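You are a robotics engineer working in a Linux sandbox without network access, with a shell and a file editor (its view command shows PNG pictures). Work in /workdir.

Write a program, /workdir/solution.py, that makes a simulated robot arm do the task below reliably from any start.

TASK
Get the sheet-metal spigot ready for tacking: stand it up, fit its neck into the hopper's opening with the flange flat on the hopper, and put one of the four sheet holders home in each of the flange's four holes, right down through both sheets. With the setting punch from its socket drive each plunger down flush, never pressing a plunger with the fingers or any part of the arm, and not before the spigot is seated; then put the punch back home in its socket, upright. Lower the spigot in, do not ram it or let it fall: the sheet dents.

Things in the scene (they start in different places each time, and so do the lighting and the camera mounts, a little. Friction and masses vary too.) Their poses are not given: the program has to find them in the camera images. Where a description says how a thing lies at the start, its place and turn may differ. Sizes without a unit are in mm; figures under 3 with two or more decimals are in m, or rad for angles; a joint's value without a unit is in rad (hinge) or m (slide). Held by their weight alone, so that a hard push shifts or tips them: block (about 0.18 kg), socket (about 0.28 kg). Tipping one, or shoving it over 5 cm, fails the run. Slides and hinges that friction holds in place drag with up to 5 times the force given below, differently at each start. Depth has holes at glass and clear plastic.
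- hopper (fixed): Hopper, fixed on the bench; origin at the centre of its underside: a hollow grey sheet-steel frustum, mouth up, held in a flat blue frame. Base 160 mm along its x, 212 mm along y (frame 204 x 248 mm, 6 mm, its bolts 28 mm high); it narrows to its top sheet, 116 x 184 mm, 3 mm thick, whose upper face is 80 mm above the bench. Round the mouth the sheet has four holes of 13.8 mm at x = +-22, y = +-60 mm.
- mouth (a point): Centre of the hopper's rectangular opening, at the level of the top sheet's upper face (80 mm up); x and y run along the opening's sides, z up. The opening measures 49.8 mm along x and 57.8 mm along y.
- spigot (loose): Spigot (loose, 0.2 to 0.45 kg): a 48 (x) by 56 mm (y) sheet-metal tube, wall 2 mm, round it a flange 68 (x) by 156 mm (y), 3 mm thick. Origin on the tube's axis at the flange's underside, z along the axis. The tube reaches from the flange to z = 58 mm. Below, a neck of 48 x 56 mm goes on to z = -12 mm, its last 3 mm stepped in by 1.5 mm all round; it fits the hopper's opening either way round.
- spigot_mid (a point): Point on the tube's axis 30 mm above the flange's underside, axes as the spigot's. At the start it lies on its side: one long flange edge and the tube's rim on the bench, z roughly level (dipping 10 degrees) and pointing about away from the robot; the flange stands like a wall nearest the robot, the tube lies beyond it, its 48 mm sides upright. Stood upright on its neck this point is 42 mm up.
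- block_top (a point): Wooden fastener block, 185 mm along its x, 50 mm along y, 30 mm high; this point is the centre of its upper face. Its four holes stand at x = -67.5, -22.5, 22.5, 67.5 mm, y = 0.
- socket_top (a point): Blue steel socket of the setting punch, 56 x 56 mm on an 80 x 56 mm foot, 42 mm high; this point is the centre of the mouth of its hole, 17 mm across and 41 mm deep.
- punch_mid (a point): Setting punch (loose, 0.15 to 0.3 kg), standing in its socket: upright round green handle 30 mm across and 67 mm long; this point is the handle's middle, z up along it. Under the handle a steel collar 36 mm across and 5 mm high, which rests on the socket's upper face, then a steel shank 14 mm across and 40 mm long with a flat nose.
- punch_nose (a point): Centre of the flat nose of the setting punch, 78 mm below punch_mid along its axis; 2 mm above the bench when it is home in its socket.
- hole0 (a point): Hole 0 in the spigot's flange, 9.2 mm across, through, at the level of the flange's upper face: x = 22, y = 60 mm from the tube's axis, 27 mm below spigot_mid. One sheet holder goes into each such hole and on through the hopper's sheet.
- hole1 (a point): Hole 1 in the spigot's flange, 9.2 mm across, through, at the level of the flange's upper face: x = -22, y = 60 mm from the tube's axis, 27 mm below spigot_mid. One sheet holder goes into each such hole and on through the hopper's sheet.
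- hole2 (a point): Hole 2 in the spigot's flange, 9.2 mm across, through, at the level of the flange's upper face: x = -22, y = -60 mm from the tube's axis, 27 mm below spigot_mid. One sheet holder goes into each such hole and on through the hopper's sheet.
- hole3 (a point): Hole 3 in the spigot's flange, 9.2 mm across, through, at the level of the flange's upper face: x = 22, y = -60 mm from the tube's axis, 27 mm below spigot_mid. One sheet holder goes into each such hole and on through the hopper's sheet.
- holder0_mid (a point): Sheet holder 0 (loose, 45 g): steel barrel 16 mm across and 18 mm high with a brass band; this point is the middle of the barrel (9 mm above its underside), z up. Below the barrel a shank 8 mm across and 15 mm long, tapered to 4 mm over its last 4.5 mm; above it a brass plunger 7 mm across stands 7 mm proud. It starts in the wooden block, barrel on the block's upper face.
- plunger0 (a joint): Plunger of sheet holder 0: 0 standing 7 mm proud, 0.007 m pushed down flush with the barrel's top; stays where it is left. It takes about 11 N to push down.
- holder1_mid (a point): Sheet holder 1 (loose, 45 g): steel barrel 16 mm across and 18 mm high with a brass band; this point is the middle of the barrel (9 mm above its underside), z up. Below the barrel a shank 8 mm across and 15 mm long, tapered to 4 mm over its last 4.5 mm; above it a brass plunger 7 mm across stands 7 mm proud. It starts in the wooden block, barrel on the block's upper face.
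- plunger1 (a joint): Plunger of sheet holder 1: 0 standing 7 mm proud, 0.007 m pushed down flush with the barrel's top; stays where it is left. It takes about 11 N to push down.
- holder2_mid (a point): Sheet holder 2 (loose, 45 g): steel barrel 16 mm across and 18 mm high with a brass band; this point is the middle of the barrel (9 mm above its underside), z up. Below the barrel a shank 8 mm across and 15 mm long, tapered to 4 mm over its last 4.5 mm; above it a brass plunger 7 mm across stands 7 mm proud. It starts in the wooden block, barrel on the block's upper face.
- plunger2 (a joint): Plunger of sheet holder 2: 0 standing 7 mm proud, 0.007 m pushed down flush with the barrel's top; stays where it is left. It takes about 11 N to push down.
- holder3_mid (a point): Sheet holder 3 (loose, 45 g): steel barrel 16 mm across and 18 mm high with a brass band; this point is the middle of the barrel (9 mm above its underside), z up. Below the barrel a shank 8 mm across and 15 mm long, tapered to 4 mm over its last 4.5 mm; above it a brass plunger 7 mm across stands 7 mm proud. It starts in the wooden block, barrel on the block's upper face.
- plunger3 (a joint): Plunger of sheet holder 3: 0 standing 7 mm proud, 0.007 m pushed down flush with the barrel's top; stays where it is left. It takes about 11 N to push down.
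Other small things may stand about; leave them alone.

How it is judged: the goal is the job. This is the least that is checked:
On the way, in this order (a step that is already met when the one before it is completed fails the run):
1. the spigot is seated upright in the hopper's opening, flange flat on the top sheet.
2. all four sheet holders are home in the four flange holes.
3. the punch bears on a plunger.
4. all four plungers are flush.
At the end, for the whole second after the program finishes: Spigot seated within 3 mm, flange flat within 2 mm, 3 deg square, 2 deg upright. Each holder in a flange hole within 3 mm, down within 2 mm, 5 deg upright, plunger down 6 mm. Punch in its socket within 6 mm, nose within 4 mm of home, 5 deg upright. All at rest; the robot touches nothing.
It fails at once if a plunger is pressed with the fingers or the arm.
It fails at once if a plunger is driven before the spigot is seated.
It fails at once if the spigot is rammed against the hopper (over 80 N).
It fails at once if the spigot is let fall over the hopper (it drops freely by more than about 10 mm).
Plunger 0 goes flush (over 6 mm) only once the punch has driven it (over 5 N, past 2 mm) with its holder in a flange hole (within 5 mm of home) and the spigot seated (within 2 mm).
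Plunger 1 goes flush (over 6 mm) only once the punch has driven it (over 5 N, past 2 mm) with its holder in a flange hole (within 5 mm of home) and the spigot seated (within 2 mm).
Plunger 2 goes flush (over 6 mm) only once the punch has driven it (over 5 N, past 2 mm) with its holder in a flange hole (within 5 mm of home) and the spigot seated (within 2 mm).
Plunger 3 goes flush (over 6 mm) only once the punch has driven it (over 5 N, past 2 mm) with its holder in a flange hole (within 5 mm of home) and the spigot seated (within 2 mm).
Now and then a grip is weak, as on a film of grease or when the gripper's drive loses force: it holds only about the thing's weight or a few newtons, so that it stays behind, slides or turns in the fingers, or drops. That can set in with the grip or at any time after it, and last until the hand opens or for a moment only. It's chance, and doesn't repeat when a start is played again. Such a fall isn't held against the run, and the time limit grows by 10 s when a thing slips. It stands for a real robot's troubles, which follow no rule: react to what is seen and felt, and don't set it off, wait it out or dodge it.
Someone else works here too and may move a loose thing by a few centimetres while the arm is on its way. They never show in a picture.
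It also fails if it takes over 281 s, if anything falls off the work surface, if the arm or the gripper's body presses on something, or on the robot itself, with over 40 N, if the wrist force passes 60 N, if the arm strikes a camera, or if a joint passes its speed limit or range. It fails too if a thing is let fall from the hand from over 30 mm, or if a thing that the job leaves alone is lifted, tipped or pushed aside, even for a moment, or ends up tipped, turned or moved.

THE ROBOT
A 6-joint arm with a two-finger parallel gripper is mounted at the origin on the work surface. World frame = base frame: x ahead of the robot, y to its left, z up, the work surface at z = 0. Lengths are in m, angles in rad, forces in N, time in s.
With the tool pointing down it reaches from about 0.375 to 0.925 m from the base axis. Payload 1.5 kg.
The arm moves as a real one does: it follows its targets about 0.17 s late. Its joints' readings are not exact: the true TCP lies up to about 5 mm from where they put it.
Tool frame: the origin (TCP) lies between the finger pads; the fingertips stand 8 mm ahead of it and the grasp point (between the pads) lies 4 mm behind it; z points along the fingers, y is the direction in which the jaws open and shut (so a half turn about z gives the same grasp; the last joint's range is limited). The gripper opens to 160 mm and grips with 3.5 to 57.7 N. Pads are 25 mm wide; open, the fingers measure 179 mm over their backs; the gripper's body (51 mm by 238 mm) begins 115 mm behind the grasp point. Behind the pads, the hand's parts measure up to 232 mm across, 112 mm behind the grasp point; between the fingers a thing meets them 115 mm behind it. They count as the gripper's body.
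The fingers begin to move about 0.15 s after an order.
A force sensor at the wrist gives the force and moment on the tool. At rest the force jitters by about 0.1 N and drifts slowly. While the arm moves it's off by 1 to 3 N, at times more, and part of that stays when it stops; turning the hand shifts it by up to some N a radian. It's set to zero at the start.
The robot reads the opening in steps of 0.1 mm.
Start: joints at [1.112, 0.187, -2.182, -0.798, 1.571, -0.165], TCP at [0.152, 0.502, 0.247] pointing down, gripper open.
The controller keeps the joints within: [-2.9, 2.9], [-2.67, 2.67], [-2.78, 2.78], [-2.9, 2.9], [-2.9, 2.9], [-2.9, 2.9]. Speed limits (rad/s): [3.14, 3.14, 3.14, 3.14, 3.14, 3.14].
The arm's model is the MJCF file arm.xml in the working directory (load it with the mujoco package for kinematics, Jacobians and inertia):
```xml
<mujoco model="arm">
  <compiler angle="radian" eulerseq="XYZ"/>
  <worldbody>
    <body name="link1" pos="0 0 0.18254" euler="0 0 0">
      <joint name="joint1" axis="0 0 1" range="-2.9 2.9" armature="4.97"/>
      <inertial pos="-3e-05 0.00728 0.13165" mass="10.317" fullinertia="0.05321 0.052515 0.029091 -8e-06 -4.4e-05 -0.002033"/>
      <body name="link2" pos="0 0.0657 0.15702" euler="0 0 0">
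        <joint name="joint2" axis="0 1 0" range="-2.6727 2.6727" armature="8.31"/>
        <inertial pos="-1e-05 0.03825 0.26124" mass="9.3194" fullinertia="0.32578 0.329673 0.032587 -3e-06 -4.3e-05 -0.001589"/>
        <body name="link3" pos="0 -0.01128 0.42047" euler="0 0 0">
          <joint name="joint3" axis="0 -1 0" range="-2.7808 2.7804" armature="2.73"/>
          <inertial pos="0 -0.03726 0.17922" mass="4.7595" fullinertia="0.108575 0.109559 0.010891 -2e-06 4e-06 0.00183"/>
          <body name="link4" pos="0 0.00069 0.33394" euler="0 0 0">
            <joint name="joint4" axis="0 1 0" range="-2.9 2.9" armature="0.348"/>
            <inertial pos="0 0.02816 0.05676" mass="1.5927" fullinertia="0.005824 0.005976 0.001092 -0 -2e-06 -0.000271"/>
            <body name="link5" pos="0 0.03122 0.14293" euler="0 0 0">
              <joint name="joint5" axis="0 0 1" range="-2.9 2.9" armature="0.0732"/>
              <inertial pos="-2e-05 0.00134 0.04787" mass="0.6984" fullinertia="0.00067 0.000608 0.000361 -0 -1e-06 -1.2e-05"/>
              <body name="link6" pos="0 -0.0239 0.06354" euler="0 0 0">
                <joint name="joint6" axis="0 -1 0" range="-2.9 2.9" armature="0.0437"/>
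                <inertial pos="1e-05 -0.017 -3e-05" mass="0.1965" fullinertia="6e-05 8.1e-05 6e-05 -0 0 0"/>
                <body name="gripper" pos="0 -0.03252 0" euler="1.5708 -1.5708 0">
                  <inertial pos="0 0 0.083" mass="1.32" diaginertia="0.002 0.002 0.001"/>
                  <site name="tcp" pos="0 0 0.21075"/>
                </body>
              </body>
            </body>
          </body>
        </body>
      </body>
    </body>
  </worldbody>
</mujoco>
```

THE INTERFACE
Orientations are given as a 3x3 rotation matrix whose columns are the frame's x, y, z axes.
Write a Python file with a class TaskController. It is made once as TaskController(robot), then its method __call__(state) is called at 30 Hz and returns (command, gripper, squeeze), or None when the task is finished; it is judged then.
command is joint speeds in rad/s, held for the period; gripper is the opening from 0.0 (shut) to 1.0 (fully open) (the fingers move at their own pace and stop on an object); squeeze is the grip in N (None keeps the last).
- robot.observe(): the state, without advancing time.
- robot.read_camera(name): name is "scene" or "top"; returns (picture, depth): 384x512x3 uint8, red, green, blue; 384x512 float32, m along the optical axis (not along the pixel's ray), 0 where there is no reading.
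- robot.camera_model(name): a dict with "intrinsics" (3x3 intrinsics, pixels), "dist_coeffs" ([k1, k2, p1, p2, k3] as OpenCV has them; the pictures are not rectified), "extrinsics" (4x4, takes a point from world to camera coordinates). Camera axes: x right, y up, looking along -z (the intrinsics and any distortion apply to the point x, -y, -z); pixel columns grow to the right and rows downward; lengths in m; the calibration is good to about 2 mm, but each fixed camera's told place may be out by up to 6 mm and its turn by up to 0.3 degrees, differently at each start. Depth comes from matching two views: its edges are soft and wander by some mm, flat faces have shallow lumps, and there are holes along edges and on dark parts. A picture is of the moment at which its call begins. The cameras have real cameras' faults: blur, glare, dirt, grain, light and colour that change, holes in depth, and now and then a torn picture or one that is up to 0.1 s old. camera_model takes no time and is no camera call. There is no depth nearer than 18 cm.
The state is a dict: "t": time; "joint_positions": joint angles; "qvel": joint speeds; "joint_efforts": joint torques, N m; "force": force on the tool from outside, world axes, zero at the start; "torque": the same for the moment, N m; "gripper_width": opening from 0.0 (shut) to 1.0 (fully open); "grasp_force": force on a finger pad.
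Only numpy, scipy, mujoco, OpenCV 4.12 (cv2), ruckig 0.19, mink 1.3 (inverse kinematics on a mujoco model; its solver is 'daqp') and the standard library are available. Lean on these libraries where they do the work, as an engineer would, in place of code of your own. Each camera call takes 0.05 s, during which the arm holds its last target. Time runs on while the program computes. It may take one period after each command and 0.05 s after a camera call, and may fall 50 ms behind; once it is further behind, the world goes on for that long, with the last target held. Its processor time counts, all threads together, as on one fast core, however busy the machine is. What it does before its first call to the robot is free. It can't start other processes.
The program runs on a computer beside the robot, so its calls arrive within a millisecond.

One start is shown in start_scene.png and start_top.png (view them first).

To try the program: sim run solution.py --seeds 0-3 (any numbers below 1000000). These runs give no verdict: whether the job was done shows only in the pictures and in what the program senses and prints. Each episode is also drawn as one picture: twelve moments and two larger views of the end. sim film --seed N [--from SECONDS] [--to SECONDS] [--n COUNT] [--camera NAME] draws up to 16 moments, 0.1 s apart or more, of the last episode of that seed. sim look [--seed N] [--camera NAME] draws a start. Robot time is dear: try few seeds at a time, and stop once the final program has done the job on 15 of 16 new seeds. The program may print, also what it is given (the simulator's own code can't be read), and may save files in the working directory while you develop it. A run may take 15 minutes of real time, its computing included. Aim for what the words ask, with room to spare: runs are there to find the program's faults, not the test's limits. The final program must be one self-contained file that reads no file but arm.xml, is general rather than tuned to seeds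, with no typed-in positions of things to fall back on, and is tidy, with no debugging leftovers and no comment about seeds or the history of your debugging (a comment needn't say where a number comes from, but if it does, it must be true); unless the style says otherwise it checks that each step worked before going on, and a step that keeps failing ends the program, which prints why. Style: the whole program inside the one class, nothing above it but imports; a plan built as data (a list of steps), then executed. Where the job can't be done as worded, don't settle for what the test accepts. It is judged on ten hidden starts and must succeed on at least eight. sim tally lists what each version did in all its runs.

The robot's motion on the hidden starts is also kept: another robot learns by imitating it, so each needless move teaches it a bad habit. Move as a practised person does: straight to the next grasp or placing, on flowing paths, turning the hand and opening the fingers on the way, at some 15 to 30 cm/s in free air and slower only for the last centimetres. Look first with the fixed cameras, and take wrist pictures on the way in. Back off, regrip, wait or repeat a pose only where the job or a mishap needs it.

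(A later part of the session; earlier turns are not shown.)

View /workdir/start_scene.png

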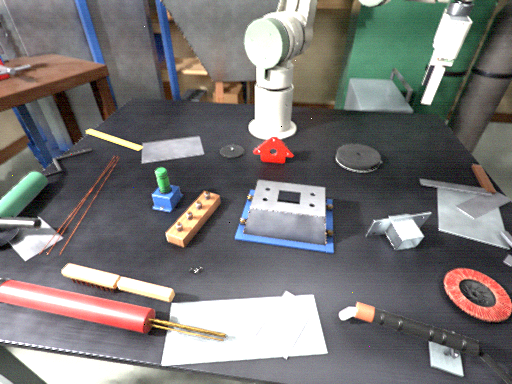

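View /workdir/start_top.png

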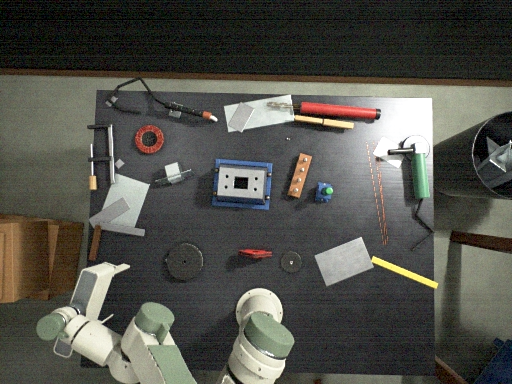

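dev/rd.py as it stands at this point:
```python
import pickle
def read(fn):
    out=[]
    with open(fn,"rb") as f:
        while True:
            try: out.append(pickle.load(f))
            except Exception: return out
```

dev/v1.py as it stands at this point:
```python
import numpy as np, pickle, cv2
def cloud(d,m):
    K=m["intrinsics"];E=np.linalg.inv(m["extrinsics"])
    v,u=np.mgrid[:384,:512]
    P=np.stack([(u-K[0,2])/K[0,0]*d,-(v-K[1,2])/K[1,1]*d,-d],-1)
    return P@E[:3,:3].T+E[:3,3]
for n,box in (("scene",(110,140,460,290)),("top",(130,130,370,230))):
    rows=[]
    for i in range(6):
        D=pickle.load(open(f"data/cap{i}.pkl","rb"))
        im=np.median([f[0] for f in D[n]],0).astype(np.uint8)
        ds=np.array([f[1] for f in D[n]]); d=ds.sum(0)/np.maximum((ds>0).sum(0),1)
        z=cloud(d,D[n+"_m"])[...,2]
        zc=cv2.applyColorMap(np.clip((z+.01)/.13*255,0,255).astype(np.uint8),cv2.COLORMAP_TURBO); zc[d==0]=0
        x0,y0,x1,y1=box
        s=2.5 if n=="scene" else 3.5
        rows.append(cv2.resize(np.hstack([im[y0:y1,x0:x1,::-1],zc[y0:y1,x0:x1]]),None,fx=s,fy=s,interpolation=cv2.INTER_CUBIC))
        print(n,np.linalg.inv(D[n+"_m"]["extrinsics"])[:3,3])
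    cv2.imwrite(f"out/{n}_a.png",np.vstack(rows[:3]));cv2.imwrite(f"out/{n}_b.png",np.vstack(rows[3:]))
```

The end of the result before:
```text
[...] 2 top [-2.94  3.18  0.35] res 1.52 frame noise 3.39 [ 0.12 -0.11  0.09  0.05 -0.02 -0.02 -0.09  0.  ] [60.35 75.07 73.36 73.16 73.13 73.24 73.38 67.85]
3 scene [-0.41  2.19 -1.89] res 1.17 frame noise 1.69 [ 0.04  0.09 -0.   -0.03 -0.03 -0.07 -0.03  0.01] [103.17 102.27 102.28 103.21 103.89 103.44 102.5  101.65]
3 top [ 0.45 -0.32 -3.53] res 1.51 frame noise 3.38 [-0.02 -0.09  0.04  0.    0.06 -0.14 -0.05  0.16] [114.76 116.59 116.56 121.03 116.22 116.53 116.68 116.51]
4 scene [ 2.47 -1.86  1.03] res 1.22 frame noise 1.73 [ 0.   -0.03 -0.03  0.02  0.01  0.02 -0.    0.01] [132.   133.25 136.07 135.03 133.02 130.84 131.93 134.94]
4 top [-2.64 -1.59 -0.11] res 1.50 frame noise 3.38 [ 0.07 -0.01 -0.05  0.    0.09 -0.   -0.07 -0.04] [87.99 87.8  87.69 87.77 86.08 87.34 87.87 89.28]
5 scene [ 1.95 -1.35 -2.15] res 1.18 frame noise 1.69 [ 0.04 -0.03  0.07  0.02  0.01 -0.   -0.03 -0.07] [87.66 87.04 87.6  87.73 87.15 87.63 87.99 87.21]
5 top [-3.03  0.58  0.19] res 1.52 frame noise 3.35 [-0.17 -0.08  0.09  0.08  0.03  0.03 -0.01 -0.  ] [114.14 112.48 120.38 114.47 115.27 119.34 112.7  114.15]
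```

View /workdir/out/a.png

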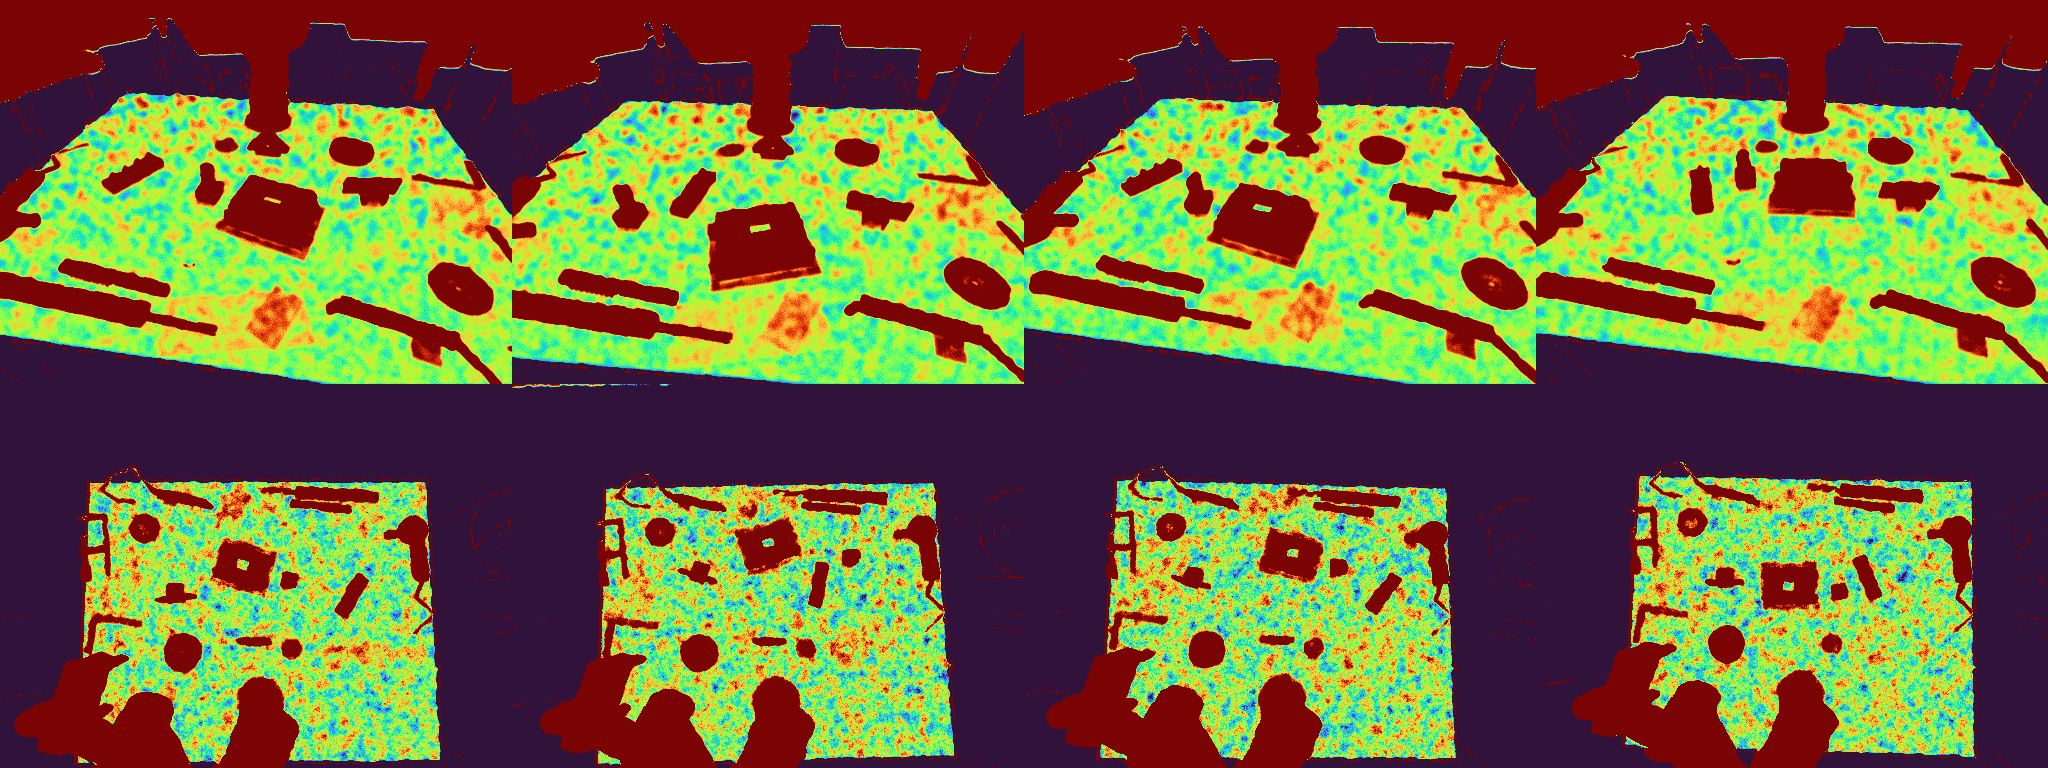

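```bash
cd /workdir && mkdir -p src && cat > src/head.py <<'E'
import itertools
import os

import cv2
import mujoco
import numpy as np
from scipy.spatial.transform import Rotation


class TaskController:
E
cat > src/model.py <<'E'
    # ------------------------------------------------------------------ geometry

    @staticmethod
    def frame(pos=(0, 0, 0), axes="z", angles=0.0):
        """4x4 pose from a position and turns about the named moving axes."""
        T = np.eye(4)
        T[:3, :3] = Rotation.from_euler(axes.upper(), angles).as_matrix()
        T[:3, 3] = pos
        return T

    @staticmethod
    def exp(twist):
        """4x4 pose of a small twist (shift, turn)."""
        T = np.eye(4)
        T[:3, :3] = cv2.Rodrigues(np.array(twist[3:], float))[0]
        T[:3, 3] = twist[:3]
        return T

    @staticmethod
    def log(T):
        """Twist (shift, turn) of a 4x4 pose."""
        return np.r_[T[:3, 3], Rotation.from_matrix(T[:3, :3]).as_rotvec()]

    @staticmethod
    def adjoint(T):
        """Takes a twist in the frame T to the frame that T is given in."""
        A = np.zeros((6, 6))
        A[:3, :3] = A[3:, 3:] = T[:3, :3]
        A[:3, 3:] = np.cross(T[:3, 3], T[:3, :3].T).T
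        return A

    @staticmethod
    def outline(x, y=None, corner=0.0, at=(0, 0)):
        """Anticlockwise polygon: a circle x across, or an x by y rectangle."""
        if y is None:
            a = np.arange(12) * np.pi / 6
            return 0.506 * x * np.c_[np.cos(a), np.sin(a)] + at
        signs = np.array([[1, 1], [-1, 1], [-1, -1], [1, -1]])
        centres = signs * [x / 2 - corner, y / 2 - corner] + at
        if not corner:
            return centres
        a = np.radians(np.arange(4)[:, None] * 90 + [0, 30, 60, 90])
        return (centres[:, None] + corner * np.stack([np.cos(a), np.sin(a)], -1)).reshape(-1, 2)

    def shapes(self):
        """Each body as upright convex solids and holes, in mm.

        A solid has an outline at its lower z and, if it tapers, another ("to") at its upper z.
        "rims" names the ends whose edges show, "wall" is the thickness of a hollow one.
        """
        o = self.outline
        holder = [dict(of=o(16), z=(-9, 9)), dict(of=o(8), z=(-24, -9), rims=""),
                  dict(of=o(7), z=(9, 16), rims="")]
        finger = [dict(of=o(25, 6), z=(-116, 8), rims="t")]
        return {
            "gripper": [dict(of=o(51, 238, 9), z=(-210, -128), wall=3),
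                        dict(of=o(44, 200), z=(-128, -116), rims="", plain=True)],
            "left": finger, "right": finger,
            "hopper": [dict(of=o(160, 212), to=o(116, 184), z=(0, 80), rims="t"),
                       dict(of=o(204, 248), z=(0, 6)),
                       dict(of=o(49.8, 57.8), z=(77, 80), hole=True),
                       *[dict(of=o(13.8, at=h * 1e3), z=(77, 80), hole=True) for h in self.HOLES]],
            "spigot": [dict(of=o(68, 156), z=(0, 3)), dict(of=o(48, 56), z=(3, 58), wall=2),
                       dict(of=o(48, 56), z=(-12, 0), wall=2, rims="")],
            "block": [dict(of=o(185, 50), z=(-30, 0))],
            "socket": [dict(of=o(56, 56), z=(-36, 0), rims="t")],
            "punch": [dict(of=o(30), z=(-33.5, 33.5), rims=""), dict(of=o(36), z=(-38.5, -33.5), rims=""),
                      dict(of=o(14), z=(-78.5, -38.5), rims="b")],
            **{name: holder for name in self.HOLDERS},
        }

    def solid_features(self, low, high, part):
        """Edges (ends, both faces' normals and widths, rounded or not) and surface points of a solid."""
        edges, points = [], []
        up, wide = np.array([0, 0, 1.0]), 0.02
        hole, rims = part.get("hole"), part.get("rims", "tb")
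        low2, high2 = np.roll(low, -1, 0), np.roll(high, -1, 0)
        normals = np.cross(low2 - low, (high + high2 - low - low2))
        normals /= np.linalg.norm(normals, axis=1, keepdims=True)
        for i, n in enumerate(normals):
            rise = (high[i] + high2[i] - low[i] - low2[i]) / 2
            inward = -n * [1, 1, 0] * part.get("wall", wide * 1e3) / 1e3
            if hole:
                edges.append((high[i], high2[i], up, -n, -inward, -rise, -1))
                continue
            if "t" in rims:
                edges.append((high[i], high2[i], up, n, inward, -rise, 0))
            if "b" in rims:
                edges.append((low[i], low2[i], -up, n, inward, rise, 0))
            if not part.get("plain"):
                rounded = len(low) > 4
                widths = (wide * n, wide * n) if rounded else (low2[i] - low[i], low[i - 1] - low[i])
                edges.append((low[i], high[i], n, normals[i - 1], *widths, int(rounded)))
            points.append((low[i], low2[i], high[i], high2[i]))
        if not hole and "wall" not in part:
            for ring in (low, high):
                k = len(ring) // 4
                points.append((ring[0], ring[k], ring[3 * k], ring[2 * k]))
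        return edges, points

    def build_model(self):
        """The arm with a rough skin, plus every thing, as one MuJoCo model for rays and clearances."""
        spec = mujoco.MjSpec.from_file(self.ARM_FILE)
        capsule, cylinder = mujoco.mjtGeom.mjGEOM_CAPSULE, mujoco.mjtGeom.mjGEOM_CYLINDER
        skin = [("link1", cylinder, 0.078, (0, 0, -0.18, 0, 0, 0.1)),
                ("link1", cylinder, 0.078, (0, -0.095, 0.157, 0, 0.145, 0.157)),
                ("link2", capsule, 0.062, (0, 0.045, 0, 0, 0.045, 0.42)),
                ("link2", cylinder, 0.068, (0, -0.085, 0.42, 0, 0.12, 0.42)),
                ("link3", capsule, 0.05, (0, -0.04, 0.04, 0, -0.04, 0.33)),
                ("link4", cylinder, 0.047, (0, -0.11, 0, 0, 0.055, 0)),
                ("link4", capsule, 0.04, (0, 0.031, 0.03, 0, 0.031, 0.2)),
                ("gripper", cylinder, 0.033, (0, 0, -0.11, 0, 0, -0.001))]
        for link, kind, radius, ends in skin:
            spec.body(link).add_geom(type=kind, size=[radius, 0, 0], fromto=ends)
        spec.worldbody.add_geom(name="bench", type=mujoco.mjtGeom.mjGEOM_PLANE, size=[2, 2, 1])
        rng = np.random.default_rng(0)
        self.edges, self.surface = {}, {}
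        for name, parts in self.shapes().items():
            body = spec.worldbody.add_body(name="_" + name)
            body.add_freejoint(name=name)
            edges, quads = [], []
            for k, part in enumerate(parts):
                low, high = (np.c_[ring, np.full(len(ring), z)] / 1e3
                             for ring, z in zip((part["of"], part.get("to", part["of"])), part["z"]))
                found = self.solid_features(low, high, part)
                edges += found[0]
                quads += found[1]
                if not part.get("hole"):
                    spec.add_mesh(name=f"{name}{k}", uservert=np.r_[low, high].ravel())
                    body.add_geom(type=mujoco.mjtGeom.mjGEOM_MESH, meshname=f"{name}{k}")
            pieces = []
            for a, b, *faces in edges:
                cuts = np.linspace(a, b, int(np.linalg.norm(b - a) / 0.02) + 2)
                pieces += [(p, q, *faces) for p, q in zip(cuts, cuts[1:])]
            self.edges[name] = [np.array(column) for column in zip(*pieces)]
            quads = np.array(quads)
            area = np.linalg.norm(np.cross(quads[:, 3] - quads[:, 0], quads[:, 2] - quads[:, 1]), axis=1)
            picks = np.searchsorted(np.cumsum(area) / area.sum(), (np.arange(160) + 0.5) / 160)
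            u, v = rng.random((2, 160))
            blend = np.c_[(1 - u) * (1 - v), u * (1 - v), (1 - u) * v, u * v]
            self.surface[name] = rng.permutation(np.einsum("nk,nkj->nj", blend, quads[picks]))
        self.model = spec.compile()
        self.data = mujoco.MjData(self.model)
        self.owner = np.array([self.model.body(b).name.lstrip("_") if self.model.body(b).name != "gripper"
                               else "link6" for b in self.model.geom_bodyid])
        self.arm = mujoco.MjModel.from_xml_path(self.ARM_FILE)
        self.arm_data = mujoco.MjData(self.arm)

    def fk(self, q):
        self.arm_data.qpos[:] = q
        mujoco.mj_kinematics(self.arm, self.arm_data)
        T = np.eye(4)
        T[:3, :3], T[:3, 3] = self.arm_data.site_xmat[0].reshape(3, 3), self.arm_data.site_xpos[0]
        return T

    def jacobian(self):
        """Jacobian of the TCP at the joint angles last given to fk."""
        J = np.zeros((6, 6))
        mujoco.mj_comPos(self.arm, self.arm_data)
        mujoco.mj_jacSite(self.arm, self.arm_data, J[:3], J[3:], 0)
        return J

    def ik(self, goal, q):
        """Joint angles near q that put the TCP at goal, or None."""
        q = np.array(q)
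        for _ in range(40):
            T = self.fk(q)
            error = np.r_[goal[:3, 3] - T[:3, 3], cv2.Rodrigues(goal[:3, :3] @ T[:3, :3].T)[0].ravel()]
            if np.abs(error).max() < 2e-5:
                return q
            J = self.jacobian()
            step = np.linalg.solve(J.T @ J + 1e-5 * np.eye(6), J.T @ error)
            q += step * min(1.0, 0.5 / np.abs(step).max())
        return None

    def stage(self, q, width, poses):
        """Put the arm, its fingers and the things in the MuJoCo model."""
        hand = self.fk(q)
        self.data.qpos[:6] = q
        poses = {**poses, "gripper": hand, "left": self.finger(hand, width, 1), "right": self.finger(hand, width, -1)}
        for name in self.edges:
            qpos = self.data.joint(name).qpos
            if name in poses:
                qpos[:3] = poses[name][:3, 3]
                mujoco.mju_mat2Quat(qpos[3:], poses[name][:3, :3].ravel())
            else:
                qpos[:3] = 0, 0, -1 - self.model.joint(name).id
        mujoco.mj_kinematics(self.model, self.data)
        return poses

    @staticmethod
    def finger(hand, width, side):
        T = hand.copy()
        T[:3, 3] += hand[:3, 1] * side * (width / 2 + 0.0035)
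        return T

    def cast(self, origin, rays):
        """Length (in units of each ray), geom and normal of the first hit in the staged model."""
        n = len(rays)
        geom, reach, normal = np.zeros(n, np.int32), np.zeros(n), np.zeros(3 * n)
        mujoco.mj_multiRay(self.model, self.data, origin, np.ascontiguousarray(rays, float).ravel(), None, True, -1,
                           geom, reach, normal, n, 5.0)
        return reach, geom, normal.reshape(n, 3)

E
cat > src/belief.py <<'E'
    # ------------------------------------------------------------------ belief
    # One Kalman filter holds the errors of the camera mounts and of the joint readings and the
    # pose of every thing. A thing's pose is kept relative to whatever carries it.

    def start_belief(self):
        names = ["joints", "lenses", *self.CAMERAS, "hopper", "spigot", "block", "socket", "punch", *self.HOLDERS]
        self.slot = {name: slice(6 * i, 6 * i + 6) for i, name in enumerate(names)}
        self.cov = np.zeros((6 * len(names),) * 2)
        self.parent, self.local, self.intrinsics = {}, {}, {}
        self.joint_error, self.lenses = np.zeros(6), np.zeros(6)
        self.loosen("joints", [0.003] * 6)
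        self.loosen("lenses", [0.002, 0.002, 0.003, 0.003, 0, 0])  # focal length and depth scale, per camera
        for name in self.CAMERAS:
            told = self.robot.camera_model(name)
            self.intrinsics[name] = np.array(told["intrinsics"])
            self.put(name, "world", np.linalg.inv(told["extrinsics"]), [0.004] * 3 + [0.003] * 3)

    def loosen(self, name, sigma):
        self.cov[self.slot[name], self.slot[name]] += np.diag(np.square(sigma))

    def put(self, name, parent, local, sigma, axes=None):
        """Believe afresh that a thing is at `local` on `parent`; sigma is in its own axes, or in `axes`."""
        self.parent[name], self.local[name] = parent, local
        s = self.slot[name]
        turn = np.kron(np.eye(2), np.eye(3) if axes is None else self.pose(name)[:3, :3].T @ axes)
        self.cov[s, :] = self.cov[:, s] = 0
        self.cov[s, s] = turn @ np.diag(np.square(sigma)) @ turn.T

    def pose(self, name, q=None):
        if name == "world":
            return np.eye(4)
        if name == "gripper":
            return self.fk((self.q if q is None else q) + self.joint_error)
        return self.pose(self.parent[name], q) @ self.local[name]

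    def poses(self, q=None):
        return {name: self.pose(name, q) for name in self.local if name not in self.CAMERAS}

    def sensitivity(self, name, q=None):
        """How a body's pose, as a twist about the world's origin, follows the filter's state."""
        G = np.zeros((6, len(self.cov)))
        if name in ("gripper", "left", "right"):
            shift = self.frame(self.pose("gripper", q)[:3, 3])
            G[:, self.slot["joints"]] = self.adjoint(shift) @ self.jacobian()
        elif name != "world":
            G = self.sensitivity(self.parent[name], q)
            G[:, self.slot[name]] = self.adjoint(self.pose(name, q))
        return G

    def hand_over(self, name, parent):
        """From now on `parent` carries the thing, which stays where it is."""
        T = self.pose(name)
        F = np.eye(len(self.cov))
        F[self.slot[name]] += self.adjoint(np.linalg.inv(T)) @ (
            self.sensitivity(self.parent[name]) - self.sensitivity(parent))
        self.cov = F @ self.cov @ F.T
        self.parent[name], self.local[name] = parent, np.linalg.inv(self.pose(parent)) @ T

    def solve(self, H, residual, sigma):
        """Kalman step and covariance after measuring H @ state = residual."""
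        Hw = H / sigma[:, None]
        cov = np.linalg.solve(np.eye(len(self.cov)) + self.cov @ (Hw.T @ Hw), self.cov)
        return cov @ (Hw.T @ (residual / sigma)), (cov + cov.T) / 2

    def correct(self, step):
        self.joint_error += step[self.slot["joints"]]
        self.lenses += step[self.slot["lenses"]]
        for name in self.local:
            self.local[name] = self.local[name] @ self.exp(step[self.slot[name]])

    def felt(self, name, other, local, sigma):
        """Touch shows that a thing is at `local` on `other`; sigma is in the axes of that pose."""
        T = self.pose(other) @ local
        H = self.adjoint(np.linalg.inv(T)) @ (self.sensitivity(name) - self.sensitivity(other))
        step, self.cov = self.solve(H, -self.log(np.linalg.inv(T) @ self.pose(name)), np.array(sigma, float))
        self.correct(step)

E
cat > src/vision.py <<'E'
    # ------------------------------------------------------------------ vision

    def camera(self, name):
        """Pose, focal length, principal point and depth scale as now believed."""
        i, K = self.CAMERAS.index(name), self.intrinsics[name]
        return self.local[name], K[0, 0] * (1 + self.lenses[i]), K[:2, 2], 1 + self.lenses[2 + i]

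    def project(self, name, points):
        """Pixels and depths of world points."""
        T, focal, centre, _ = self.camera(name)
        c = (points - T[:3, 3]) @ T[:3, :3]
        depth = -c[..., 2]
        return centre + focal * c[..., :2] * [1, -1] / depth[..., None], depth

    def rays(self, name, pixels):
        """World rays of unit depth through the pixels."""
        T, focal, centre, _ = self.camera(name)
        xy = (pixels - centre) * [1, -1] / focal
        return np.concatenate([xy, -np.ones_like(xy[..., :1])], -1) @ T[:3, :3].T

    def snap(self, name, count=1):
        """A view: picture and depth (the median of several), with the arm's state at that moment."""
        state = self.robot.observe()
        pictures, depths = zip(*(self.robot.read_camera(name) for _ in range(count)))
        picture, depth = pictures[0], depths[0]
        if count == 3:
            picture, depth = (np.maximum(np.minimum(a, b), np.minimum(np.maximum(a, b), c))
                              for a, b, c in (pictures, depths))
        return dict(camera=name, picture=cv2.GaussianBlur(picture.astype(np.float32), (3, 3), 0.6),
                    depth=cv2.medianBlur(depth, 3), q=np.array(state["joint_positions"]),
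                    width=state["gripper_width"] * self.STROKE)

    def rows(self, view, names, points, gradients):
        """Rows of the measurement matrix for readings that change by `gradients` as `points` move."""
        wrench = np.c_[gradients, np.cross(points, gradients)]
        H = -wrench @ self.sensitivity(view["camera"])
        for name in set(names):
            H[names == name] += wrench[names == name] @ self.sensitivity(name, view["q"])
        return H

    def depth_rows(self, view, names, poses):
        """Depth readings on the flat faces of the named bodies ("world" is the bench)."""
        cam = view["camera"]
        T, focal, _, scale = self.camera(cam)
        pixels = [self.project(cam, self.surface[n] @ poses[n][:3, :3].T + poses[n][:3, 3])[0]
                  for n in names if n != "world"]
        if "world" in names:
            x, y = np.meshgrid(np.arange(0.25, 0.9, 0.03), np.arange(-0.55, 0.55, 0.03))
            pixels.append(self.project(cam, np.c_[x.ravel(), y.ravel(), 0 * x.ravel()])[0])
        pixels = np.unique(np.round(np.vstack(pixels) / 6).astype(int) * 6, axis=0)
        pixels = pixels[((pixels > 3) & (pixels < np.array(view["depth"].shape[::-1]) - 4)).all(1)]
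        rays = self.rays(cam, pixels[:, None] + [[0, 0], [3, 3], [3, -3], [-3, 3], [-3, -3]])
        reach, geom, normal = self.cast(T[:3, 3], rays.reshape(-1, 3))
        reach, geom, normal = reach[::5], geom.reshape(-1, 5), normal.reshape(-1, 5, 3)
        owner, ray = self.owner[geom[:, 0]], rays[:, 0]
        seen = view["depth"][pixels[:, 1], pixels[:, 0]] * scale
        facing = np.einsum("nj,nj->n", normal[:, 0], ray)
        ok = ((geom == geom[:, :1]).all(1) & (np.ptp(normal, axis=1).max(1) < 0.01) & np.isin(owner, names)
              & (np.abs(facing) > 0.35) & (np.abs((seen - reach) * facing) < 0.015)
              & ~((owner == "gripper") & (normal[:, 0] @ poses["gripper"][:3, 2] < -0.9)))
        seen, reach, ray, facing = seen[ok], reach[ok], ray[ok], facing[ok]
        H = self.rows(view, owner[ok], T[:3, 3] + ray * reach[:, None], normal[ok, 0] / facing[:, None])
        H[:, self.slot["lenses"].start + 2 + self.CAMERAS.index(cam)] = -seen
        return H, seen - reach, 0.001 + 0.002 * seen ** 2

    def edge_rows(self, view, names, poses):
        """The visible edge pieces of the named bodies, with the picture's contrast across each."""
        cam = view["camera"]
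        T, focal, centre, _ = self.camera(cam)
        columns = []
        for name in names:
            R, p = poses[name][:3, :3], poses[name][:3, 3]
            a, b, *vectors, kind = self.edges[name]
            columns.append((a @ R.T + p, b @ R.T + p, *(v @ R.T for v in vectors), kind, np.full(len(a), name)))
        a, b, n1, n2, w1, w2, kind, owner = (np.concatenate(c) for c in zip(*columns))
        mid = (a + b) / 2
        front1, front2 = (np.einsum("nj,nj->n", n, T[:3, 3] - mid) > 0 for n in (n1, n2))
        ok = np.select([kind > 0, kind < 0], [front1 != front2, front1], front1 | front2)
        pixel, depth = self.project(cam, mid)
        ok &= ((pixel > 8) & (pixel < np.array(view["depth"].shape[::-1]) - 9)).all(1)
        for end in (0.85 * a + 0.15 * b, 0.15 * a + 0.85 * b):
            reach = self.cast(T[:3, 3], end[ok] - T[:3, 3])[0]
            ok[ok] = (reach < 0) | ((1 - reach) * depth[ok] < 0.002)
        a, b, w1, w2, front1, front2, owner, mid, pixel, depth = (
            x[ok] for x in (a, b, w1, w2, front1, front2, owner, mid, pixel, depth))
        along = self.project(cam, b)[0] - self.project(cam, a)[0]
        length = np.linalg.norm(along, axis=1) + 1e-6
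        across = along[:, ::-1] * [1, -1] / length[:, None]
        # The two edges of a narrow face blur into one, somewhere between them.
        blur = np.zeros(len(mid))
        for width, front in ((w1, front1), (w2, front2)):
            gap = np.einsum("nj,nj->n", self.project(cam, mid + width)[0] - pixel, across)
            gap *= front & (np.abs(gap) < 2.2)
            pixel = pixel + across * gap[:, None] / 2
            blur += np.abs(gap)
        grid = (pixel[:, None, None] + along[:, None, None] * np.linspace(-0.38, 0.38, 5)[:, None, None]
                + across[:, None, None] * (np.arange(-13.5, 14) / 2)[:, None]).astype(np.float32)
        profile = cv2.remap(view["picture"], grid.reshape(-1, 28, 2), None, cv2.INTER_CUBIC) if len(mid) else grid
        contrast = np.linalg.norm(np.diff(profile.reshape(-1, 5, 28, 3).mean(1), axis=1), axis=2)
        outward = np.einsum("nj,nj->n", pixel - centre, across)
        gradient = np.c_[focal * across * [1, -1], outward] / depth[:, None] @ T[:3, :3].T
        H = self.rows(view, owner, mid, gradient)
        H[:, self.slot["lenses"].start + self.CAMERAS.index(cam)] = outward
        sigma = np.sqrt(0.2 ** 2 + 0.5 / length + (0.6 * blur) ** 2)
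        return dict(H=H, contrast=contrast, sigma=sigma, owner=owner, across=across, pixel=pixel, along=along)

    def best_shift(self, edges):
        """Offset across each edge piece if each body's outline slides over the picture as a whole."""
        offset = np.zeros(len(edges["owner"]))
        shifts = np.array(list(itertools.product(np.arange(-5, 5.1, 0.5), repeat=2)))
        spread = np.sqrt(np.einsum("ni,ij,nj->n", edges["H"], self.cov, edges["H"], optimize=True))
        strength = edges["contrast"] / (edges["contrast"] + 8)
        group = np.where(np.isin(edges["owner"], ("left", "right")), "gripper", edges["owner"])
        for name in set(group):
            mine = np.flatnonzero(group == name)
            moved = shifts @ edges["across"][mine].T
            column = np.clip(np.round(moved * 2).astype(int) + 13, 0, 26)
            score = np.average(strength[mine, column], axis=1, weights=edges["sigma"][mine] ** -2)
            score -= 0.01 * np.square(shifts).sum(1) / (np.quantile(spread[mine], 0.8) + 0.2) ** 2
            offset[mine] = moved[score.argmax()]
        return offset

    @staticmethod
    def nearest_edge(contrast, offset):
        """Place (pixels) and contrast of the best edge near each offset."""
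        left, centre, right = contrast[:, :-2], contrast[:, 1:-1], contrast[:, 2:]
        place = np.arange(-12, 13) / 2 + 0.25 * (right - left) / np.maximum(2 * centre - left - right, 1e-3)
        score = centre * ((centre >= left) & (centre >= right)) * np.exp(-0.5 * (place - offset[:, None]) ** 2)
        best = np.arange(len(score)), score.argmax(1)
        return np.where(score[best] > 0, place[best], offset), score[best]

    def fit(self, views, names, only=None):
        """Fit the named bodies' edges and faces to the views; with `only`, just move those things."""
        edges, depths = [], []
        for view in views:
            poses = self.stage(view["q"] + self.joint_error, view["width"], self.poses(view["q"]))
            depths.append(self.depth_rows(view, names, poses))
            if names != ["world"]:
                edges.append(self.edge_rows(view, [n for n in names if n != "world"], poses))
                edges[-1]["offset"] = self.best_shift(edges[-1])
            yield
        H, residual, sigma = (np.concatenate(c) for c in zip(*depths))
        error, count = np.zeros(len(H)), len(H)
        if edges:
            He, contrast, noise, offset = (np.concatenate([e[k] for e in edges])
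                                           for k in ("H", "contrast", "sigma", "offset"))
            H, sigma, error = np.r_[H, He], np.r_[sigma, noise], np.zeros(count + len(He))
            residual = np.r_[residual, offset]
        trust = np.ones(len(H))
        for _ in range(7):
            if edges:
                residual[count:], strength = self.nearest_edge(contrast, offset)
                trust[count:] = strength ** 2 / (strength ** 2 + 4 ** 2) + 1e-9
            step, cov = self.solve(H, residual, 1.5 * sigma * np.sqrt((1 + (error / sigma) ** 2) / trust))
            error = residual - H @ step
            offset = H[count:] @ step
        self.debug = dict(edges=edges, error=error, count=count, sigma=sigma, trust=trust, residual=residual, H=H)
        if only:
            for name in only:
                self.local[name] = self.local[name] @ self.exp(step[self.slot[name]])
        else:
            self.cov = cov
            self.correct(step)

    def foreground(self, views, ignore):
        """Mark in each view the pixels that neither the bench nor a known body explains; gives their points."""
        found = []
        for view in views:
            cam, depth = view["camera"], view["depth"]
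            T, _, _, scale = self.camera(cam)
            v, u = np.mgrid[:depth.shape[0]:2, :depth.shape[1]:2]
            rays = self.rays(cam, np.stack([u, v], -1))
            seen = depth[::2, ::2] * scale
            points = T[:3, 3] + rays * seen[..., None]
            low, high = self.WORKSPACE
            mask = (seen > 0) & (points > low).all(-1) & (points < high).all(-1)
            poses = {n: P for n, P in self.poses(view["q"]).items() if n not in ignore}
            self.stage(view["q"] + self.joint_error, view["width"], poses)
            reach, geom, _ = self.cast(T[:3, 3], rays[mask])
            mask[mask] = (geom < 0) | (seen[mask] < reach - 0.009)
            view["free"] = cv2.resize(mask.astype(np.uint8), depth.shape[::-1], interpolation=cv2.INTER_NEAREST)
            found.append(points[mask])
        return np.vstack(found)

    def match(self, views, name, poses, count=160):
        """For each pose, the share of the thing's surface that is seen, less what is seen through."""
        points = self.surface[name][:count].astype(np.float32)
        total = 0
        for view in views:
            T, focal, centre, scale = self.camera(view["camera"])
            M = (np.linalg.inv(T) @ poses)[:, :3].astype(np.float32)
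            c = M[:, :, :3] @ points.T + M[:, :, 3:]
            depth = -c[:, 2]
            u, v = (np.float32(centre[i]) + np.float32(s * focal) * c[:, i] / depth for i, s in ((0, 1), (1, -1)))
            seen = cv2.remap(view["depth"], u, v, cv2.INTER_NEAREST) * np.float32(scale)
            free = cv2.remap(view["free"], u, v, cv2.INTER_NEAREST)
            gap = (seen - depth) / np.float32(0.007)
            total = total + (free / (1 + gap ** 2) - np.clip(gap - 1, 0, 1)).mean(1)
        return total / len(views)

    def search(self, views, name, rests, points, level=0.0):
        """Best pose and score of a thing that rests on a level face, in one of the poses `rests`, at the points."""
        rng, best = np.random.default_rng(0), []
        for rest in rests:
            top = (self.surface[name] @ rest[2, :3] + rest[2, 3]).max() + level
            near = points[(points[:, 2] < top + 0.012) & (points[:, 2] > level + 0.55 * (top - level)), :2]
            cell = np.clip(np.ptp(self.surface[name], axis=0).max() / 10, 0.004, 0.02)
            spots = np.unique(np.round(near / cell), axis=0) * cell
            if not len(spots):
                continue
            middle = self.surface[name].mean(0) @ rest[:2, :3].T + rest[:2, 3]
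            base = self.frame(np.r_[-middle, level]) @ rest

            def scored(tries, count):
                poses = np.tile(np.eye(4), (len(tries), 1, 1))
                poses[:, :3, :3] = Rotation.from_euler("z", tries[:, 2:]).as_matrix()
                poses[:, :2, 3] = tries[:, :2]
                score = self.match(views, name, poses @ base, count)
                order = np.argsort(-score)
                return tries[order], score[order[0]], poses[order[0]] @ base

            tries = np.c_[np.repeat(spots, 18, 0), np.tile(np.radians(np.arange(0, 360, 20)), len(spots))]
            tries = scored(tries[rng.permutation(len(tries))[:12000]], 40)[0][:40]
            yield
            for size in (0.5, 0.3, 0.2, 0.1):
                jitter = rng.normal(size=(8 * len(tries), 3)) * size * [cell, cell, 0.35]
                tries, score, pose = scored(np.r_[tries, np.repeat(tries, 8, 0) + jitter], 160)
                tries = tries[:25]
            best.append((score, pose))
            yield
        return max(best, key=lambda b: b[0], default=(-1.0, None))

E
cat > dev/off.py <<'E'
import sys; sys.path.insert(0,"dev")
from rd import *; import time, pickle
src="".join(open(f"src/{n}.py").read() for n in ("head","model","belief","vision"))
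exec(src)
cv2.setNumThreads(1)
np.set_printoptions(precision=2,suppress=True,linewidth=200)
TC=TaskController
TC.ARM_FILE="arm.xml";TC.CAMERAS=("scene","top");TC.HOLDERS=[f"holder{i}" for i in range(4)];TC.STROKE=.16
TC.HOLES=np.array([[22,60],[-22,60],[-22,-60],[22,-60]])/1e3; TC.WORKSPACE=((.3,-.65,.007),(.9,.65,.16))
class Fake:
    def __init__(s,m): s.m=m
    def camera_model(s,n): return s.m[n]
    def load(s,st,P): s.st=st; s.P={n:list(v) for n,v in P.items()}
    def observe(s): return s.st
    def read_camera(s,n): return s.P[n].pop(0)
def run(g):
    t=time.process_time()
    try:
        while True: next(g)
    except StopIteration as e:
        run.t=time.process_time()-t; return e.value
def overlay(c,views,S=4,box=None):
    d=c.debug; k=d["count"]; out=[]
    for v,e in zip(views,d["edges"]):
        im=cv2.resize(np.clip(v["picture"][...,::-1],0,255).astype(np.uint8),None,fx=S,fy=S,interpolation=cv2.INTER_CUBIC)
        n=len(e["H"]); err=d["error"][k:k+n]; res=d["residual"][k:k+n]; tr=d["trust"][k:k+n]; k+=n
        for p,a,al,er,r,t in zip(e["pixel"],e["across"],e["along"],err,res,tr):
            q=p+a*(r-er); f=lambda x:tuple(np.round(((x+.5)*S-.5)*16).astype(int))
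            cv2.line(im,f(q-al*.35),f(q+al*.35),(0,255,0) if t>.4 and abs(er)<.4 else (0,0,255) if t>.4 else (255,0,0),1,cv2.LINE_AA,4)
            if t>.4: cv2.line(im,f(q),f(q+a*er*4),(0,255,255),1,cv2.LINE_AA,4)
        lo=np.maximum(e["pixel"].min(0)-10,0).astype(int)*S; hi=(e["pixel"].max(0)+10).astype(int)*S
        out.append(im[lo[1]:hi[1],lo[0]:hi[0]])
    return out
def tile(ims,W=1900):
    x=y=h=0; pos=[]
    for im in ims:
        if x+im.shape[1]>W and x: x=0;y+=h;h=0
        pos.append((x,y)); x+=im.shape[1]; h=max(h,im.shape[0])
    o=np.zeros((y+h,max(p[0]+i.shape[1] for p,i in zip(pos,ims)),3),np.uint8)
    for (a,b),im in zip(pos,ims): o[b:b+im.shape[0],a:a+im.shape[1]]=im
    return o
def survey(c,views,pr=True):
    run(c.fit(views,["world"])); T=[run.t]
    dip=np.arctan2(10,55)
    rests={"hopper":c.frame(),"spigot":c.frame((0,0,.034*np.cos(dip)+.003*np.sin(dip)),"y",np.pi/2+dip),"block":c.frame((0,0,.03)),"punch":c.frame((0,0,.0805)),"socket":c.frame((0,0,.042))}
    for n,r in rests.items():
        t=time.process_time();pts=c.foreground(views,[]);t=time.process_time()-t
        sc,P=run(c.search(views,n,[r],pts)); 
        c.put(n,"world",P,[.005,.005,0,0,0,.05],np.eye(3)); t1=run.t
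        run(c.fit(views,[n],only=[n])); P2=c.pose(n)
        if pr: print(" ",n,"%.2f"%sc,P2[:3,3]*1e3,"yaw %.1f"%np.degrees(np.arctan2(-P2[0,1],P2[1,1])),c.log(np.linalg.inv(P)@P2)*1e3,"t %.3f %.3f %.3f"%(t,t1,run.t))
    run(c.fit(views,list(rests)))
if __name__=="__main__":
  ims=[]
  for i in range(6):
    D=pickle.load(open(f"data/cap{i}.pkl","rb")); c=TC(); c.robot=Fake({n:D[n+"_m"] for n in TC.CAMERAS}); c.robot.load(D["s"],{n:D[n] for n in TC.CAMERAS})
    c.build_model(); c.start_belief(); c.q=D["s"]["joint_positions"]
    views=[c.snap(n,3) for n in c.CAMERAS]; print(i); survey(c,views)
    d=c.debug;k=d["count"];print(run.t,k,len(d["error"])-k,"depth",np.median(abs(d["error"][:k]))*1e3,"edge",np.median(abs(d["error"][k:][d["trust"][k:]>.5])),c.lenses*1e3,[c.log(D[n+"_m"]["extrinsics"]@c.local[n])*1e3 for n in c.CAMERAS])
    ims+=overlay(c,views)
  cv2.imwrite("out/a.png",tile(ims[:4]));cv2.imwrite("out/b.png",tile(ims[4:8]))
E
OMP_NUM_THREADS=1 python dev/off.py
```

```text
0
  hopper 0.14 [564.44  67.73   0.  ] yaw -16.9 [ -1.63   1.07   0.     0.     0.   -20.54] t 0.015 0.016 0.013
  spigot 0.30 [427.53 346.55  33.99] yaw 5.3 [-0.04 -0.55  0.23 -8.96  0.   -1.63] t 0.014 0.023 0.010
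  block 0.34 [ 438.15 -388.93   30.  ] yaw -31.6 [  0.73  -0.73   0.     0.     0.   -20.63] t 0.015 0.024 0.010
  punch 0.18 [ 506.31 -123.73   80.5 ] yaw -8.9 [2.65 1.39 0.   0.   0.   0.81] t 0.016 0.011 0.009
  socket 0.20 [ 703.77 -619.64   42.  ] yaw 48.4 [3.14 3.05 0.   0.   0.   4.14] t 0.017 0.055 0.009
0.030088027000000017 75 574 depth 1.8244164705346777 edge 0.19759136154243645 [-0.11 -0.55  2.15  2.25  0.    0.  ] [array([ 0.04, -4.94, -0.3 , -3.65,  2.81, -3.27]), array([ 1.8 , -1.69, -1.9 , -0.58, -1.06,  0.13])]
1
  hopper 0.11 [659.03  20.42   0.  ] yaw -164.6 [-2.16  1.63  0.    0.    0.   20.08] t 0.016 0.022 0.018
  spigot 0.27 [522.43 324.23  33.99] yaw -17.1 [  0.05  -2.75  -0.26 -23.48  -0.    -4.27] t 0.016 0.025 0.011
  block 0.30 [ 482.85 -192.31   30.  ] yaw -11.6 [-2.96  0.96  0.    0.    0.   14.75] t 0.018 0.028 0.009
  punch 0.28 [ 594.78 -333.05   80.5 ] yaw -51.0 [-0.59 -3.06  0.    0.    0.    1.05] t 0.016 0.010 0.009
  socket 0.14 [ 856.32 -224.4    42.  ] yaw -97.6 [-2.77 -1.79  0.    0.    0.    7.9 ] t 0.018 0.060 0.009
0.030413384999999904 101 588 depth 1.2994136949609219 edge 0.3328366764428196 [-0.56 -0.3  -1.12 -0.38  0.    0.  ] [array([ 2.02,  2.56, -0.53,  2.26,  1.23, -2.66]), array([ 2.55,  2.67,  1.09,  0.86, -4.79, -0.  ])]
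2
  hopper 0.15 [614.43 -33.05   0.  ] yaw 166.0 [  0.84  -0.17   0.     0.     0.   -11.52] t 0.015 0.020 0.016
  spigot 0.29 [483.81 392.83  33.99] yaw -14.6 [ 0.4  -1.11 -2.21 -9.6  -0.   -1.74] t 0.015 0.036 0.011
  block 0.30 [ 453.81 -432.35   30.  ] yaw -36.8 [ 3.01 -0.68  0.    0.   -0.    6.78] t 0.016 0.035 0.010
  punch 0.20 [ 566.   -231.65   80.5 ] yaw 93.4 [ 1.92 -0.72  0.    0.    0.   -1.86] t 0.017 0.011 0.009
  socket 0.27 [ 706.63 -618.88   42.  ] yaw 154.6 [ 1.76 -2.17  0.    0.    0.   14.56] t 0.017 0.051 0.006
0.026376200999999933 74 593 depth 1.4617017009928508 edge 0.25799175658631673 [-0.16  0.69 -0.03 -2.16  0.    0.  ] [array([-0.67,  0.3 ,  4.1 ,  1.45,  3.59, -3.43]), array([-1.01, -1.9 ,  0.64, -3.31, -0.45, -0.34])]
3
  hopper 0.13 [460.02  57.42   0.  ] yaw -176.9 [  0.09  -1.72   0.     0.     0.   -35.96] t 0.012 0.016 0.018
  spigot 0.36 [465.59 333.26  33.99] yaw 2.9 [-0.03 -1.33  0.17  5.14 -0.    0.93] t 0.017 0.018 0.008
  block 0.32 [ 505.82 -276.39   30.  ] yaw 22.2 [0.28 0.63 0.   0.   0.   4.48] t 0.013 0.017 0.007
  punch 0.16 [ 440.89 -151.06   80.5 ] yaw -104.3 [ 0.19 -0.08  0.    0.    0.    0.28] t 0.012 0.007 0.006
  socket 0.24 [ 708.34 -620.15   42.  ] yaw 52.1 [3.98 2.41 0.   0.   0.   5.15] t 0.012 0.049 0.007
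0.02408114600000011 86 567 depth 1.158722881321831 edge 0.22358062084674296 [-0.07  0.08 -0.09 -0.09  0.    0.  ] [array([-2.01, -0.42, -0.27,  1.54, -2.08,  0.63]), array([-0.98,  0.18, -0.85, -0.12,  2.69,  1.1 ])]
4
  hopper 0.07 [690.72  91.04   0.  ] yaw -14.5 [ 7.92 -0.84  0.    0.    0.   66.55] t 0.011 0.016 0.016
  spigot 0.26 [518.48 221.99  33.99] yaw -25.7 [  0.13   1.48  -0.73 -16.3    0.    -2.96] t 0.013 0.017 0.008
  block 0.32 [ 507.21 -305.63   30.  ] yaw -21.8 [-1.06 -1.55  0.    0.    0.   16.66] t 0.012 0.023 0.007
  punch 0.23 [ 604.91 -236.18   80.5 ] yaw -101.1 [  2.08  -2.98   0.     0.     0.   -12.1 ] t 0.013 0.008 0.006
  socket 0.18 [ 698.3  -619.57   42.  ] yaw 146.6 [ 7.52 -3.    0.    0.    0.   -5.13] t 0.022 0.055 0.008
0.03370614000000005 76 591 depth 1.3181852245053765 edge 0.24417931430573092 [ 2.05 -1.45 -0.92  0.8   0.    0.  ] [array([-1.04, -1.59, -1.82, -1.3 , -0.75, -2.11]), array([-0.07,  0.77,  3.3 , -0.09,  0.36,  2.66])]
5
  hopper 0.15 [705.83 -15.81   0.  ] yaw 172.5 [-1.64  0.18  0.    0.    0.   27.38] t 0.011 0.016 0.014
  spigot 0.30 [496.51 233.56  33.99] yaw -35.9 [-0.07  0.74  0.36 -7.53 -0.   -1.37] t 0.014 0.016 0.008
  block 0.33 [ 458.77 -446.59   30.  ] yaw 4.4 [ -1.58   1.56   0.     0.     0.   -19.48] t 0.012 0.019 0.008
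  punch 0.15 [ 605.24 -243.93   80.5 ] yaw 12.5 [-3.7  -2.61  0.    0.    0.   14.96] t 0.012 0.008 0.006
  socket 0.23 [ 702.59 -627.26   42.  ] yaw 152.0 [ -6.23  -2.08  -0.     0.     0.   -18.07] t 0.013 0.047 0.006
0.02166930700000025 84 581 depth 1.1578284905395062 edge 0.23833760007800442 [ 0.78 -0.61  0.33 -0.4   0.    0.  ] [array([-0.81,  0.84, -2.22, -1.87, -2.54, -0.19]), array([ 0.51,  2.48,  2.2 , -0.98, -0.16,  2.66])]
```

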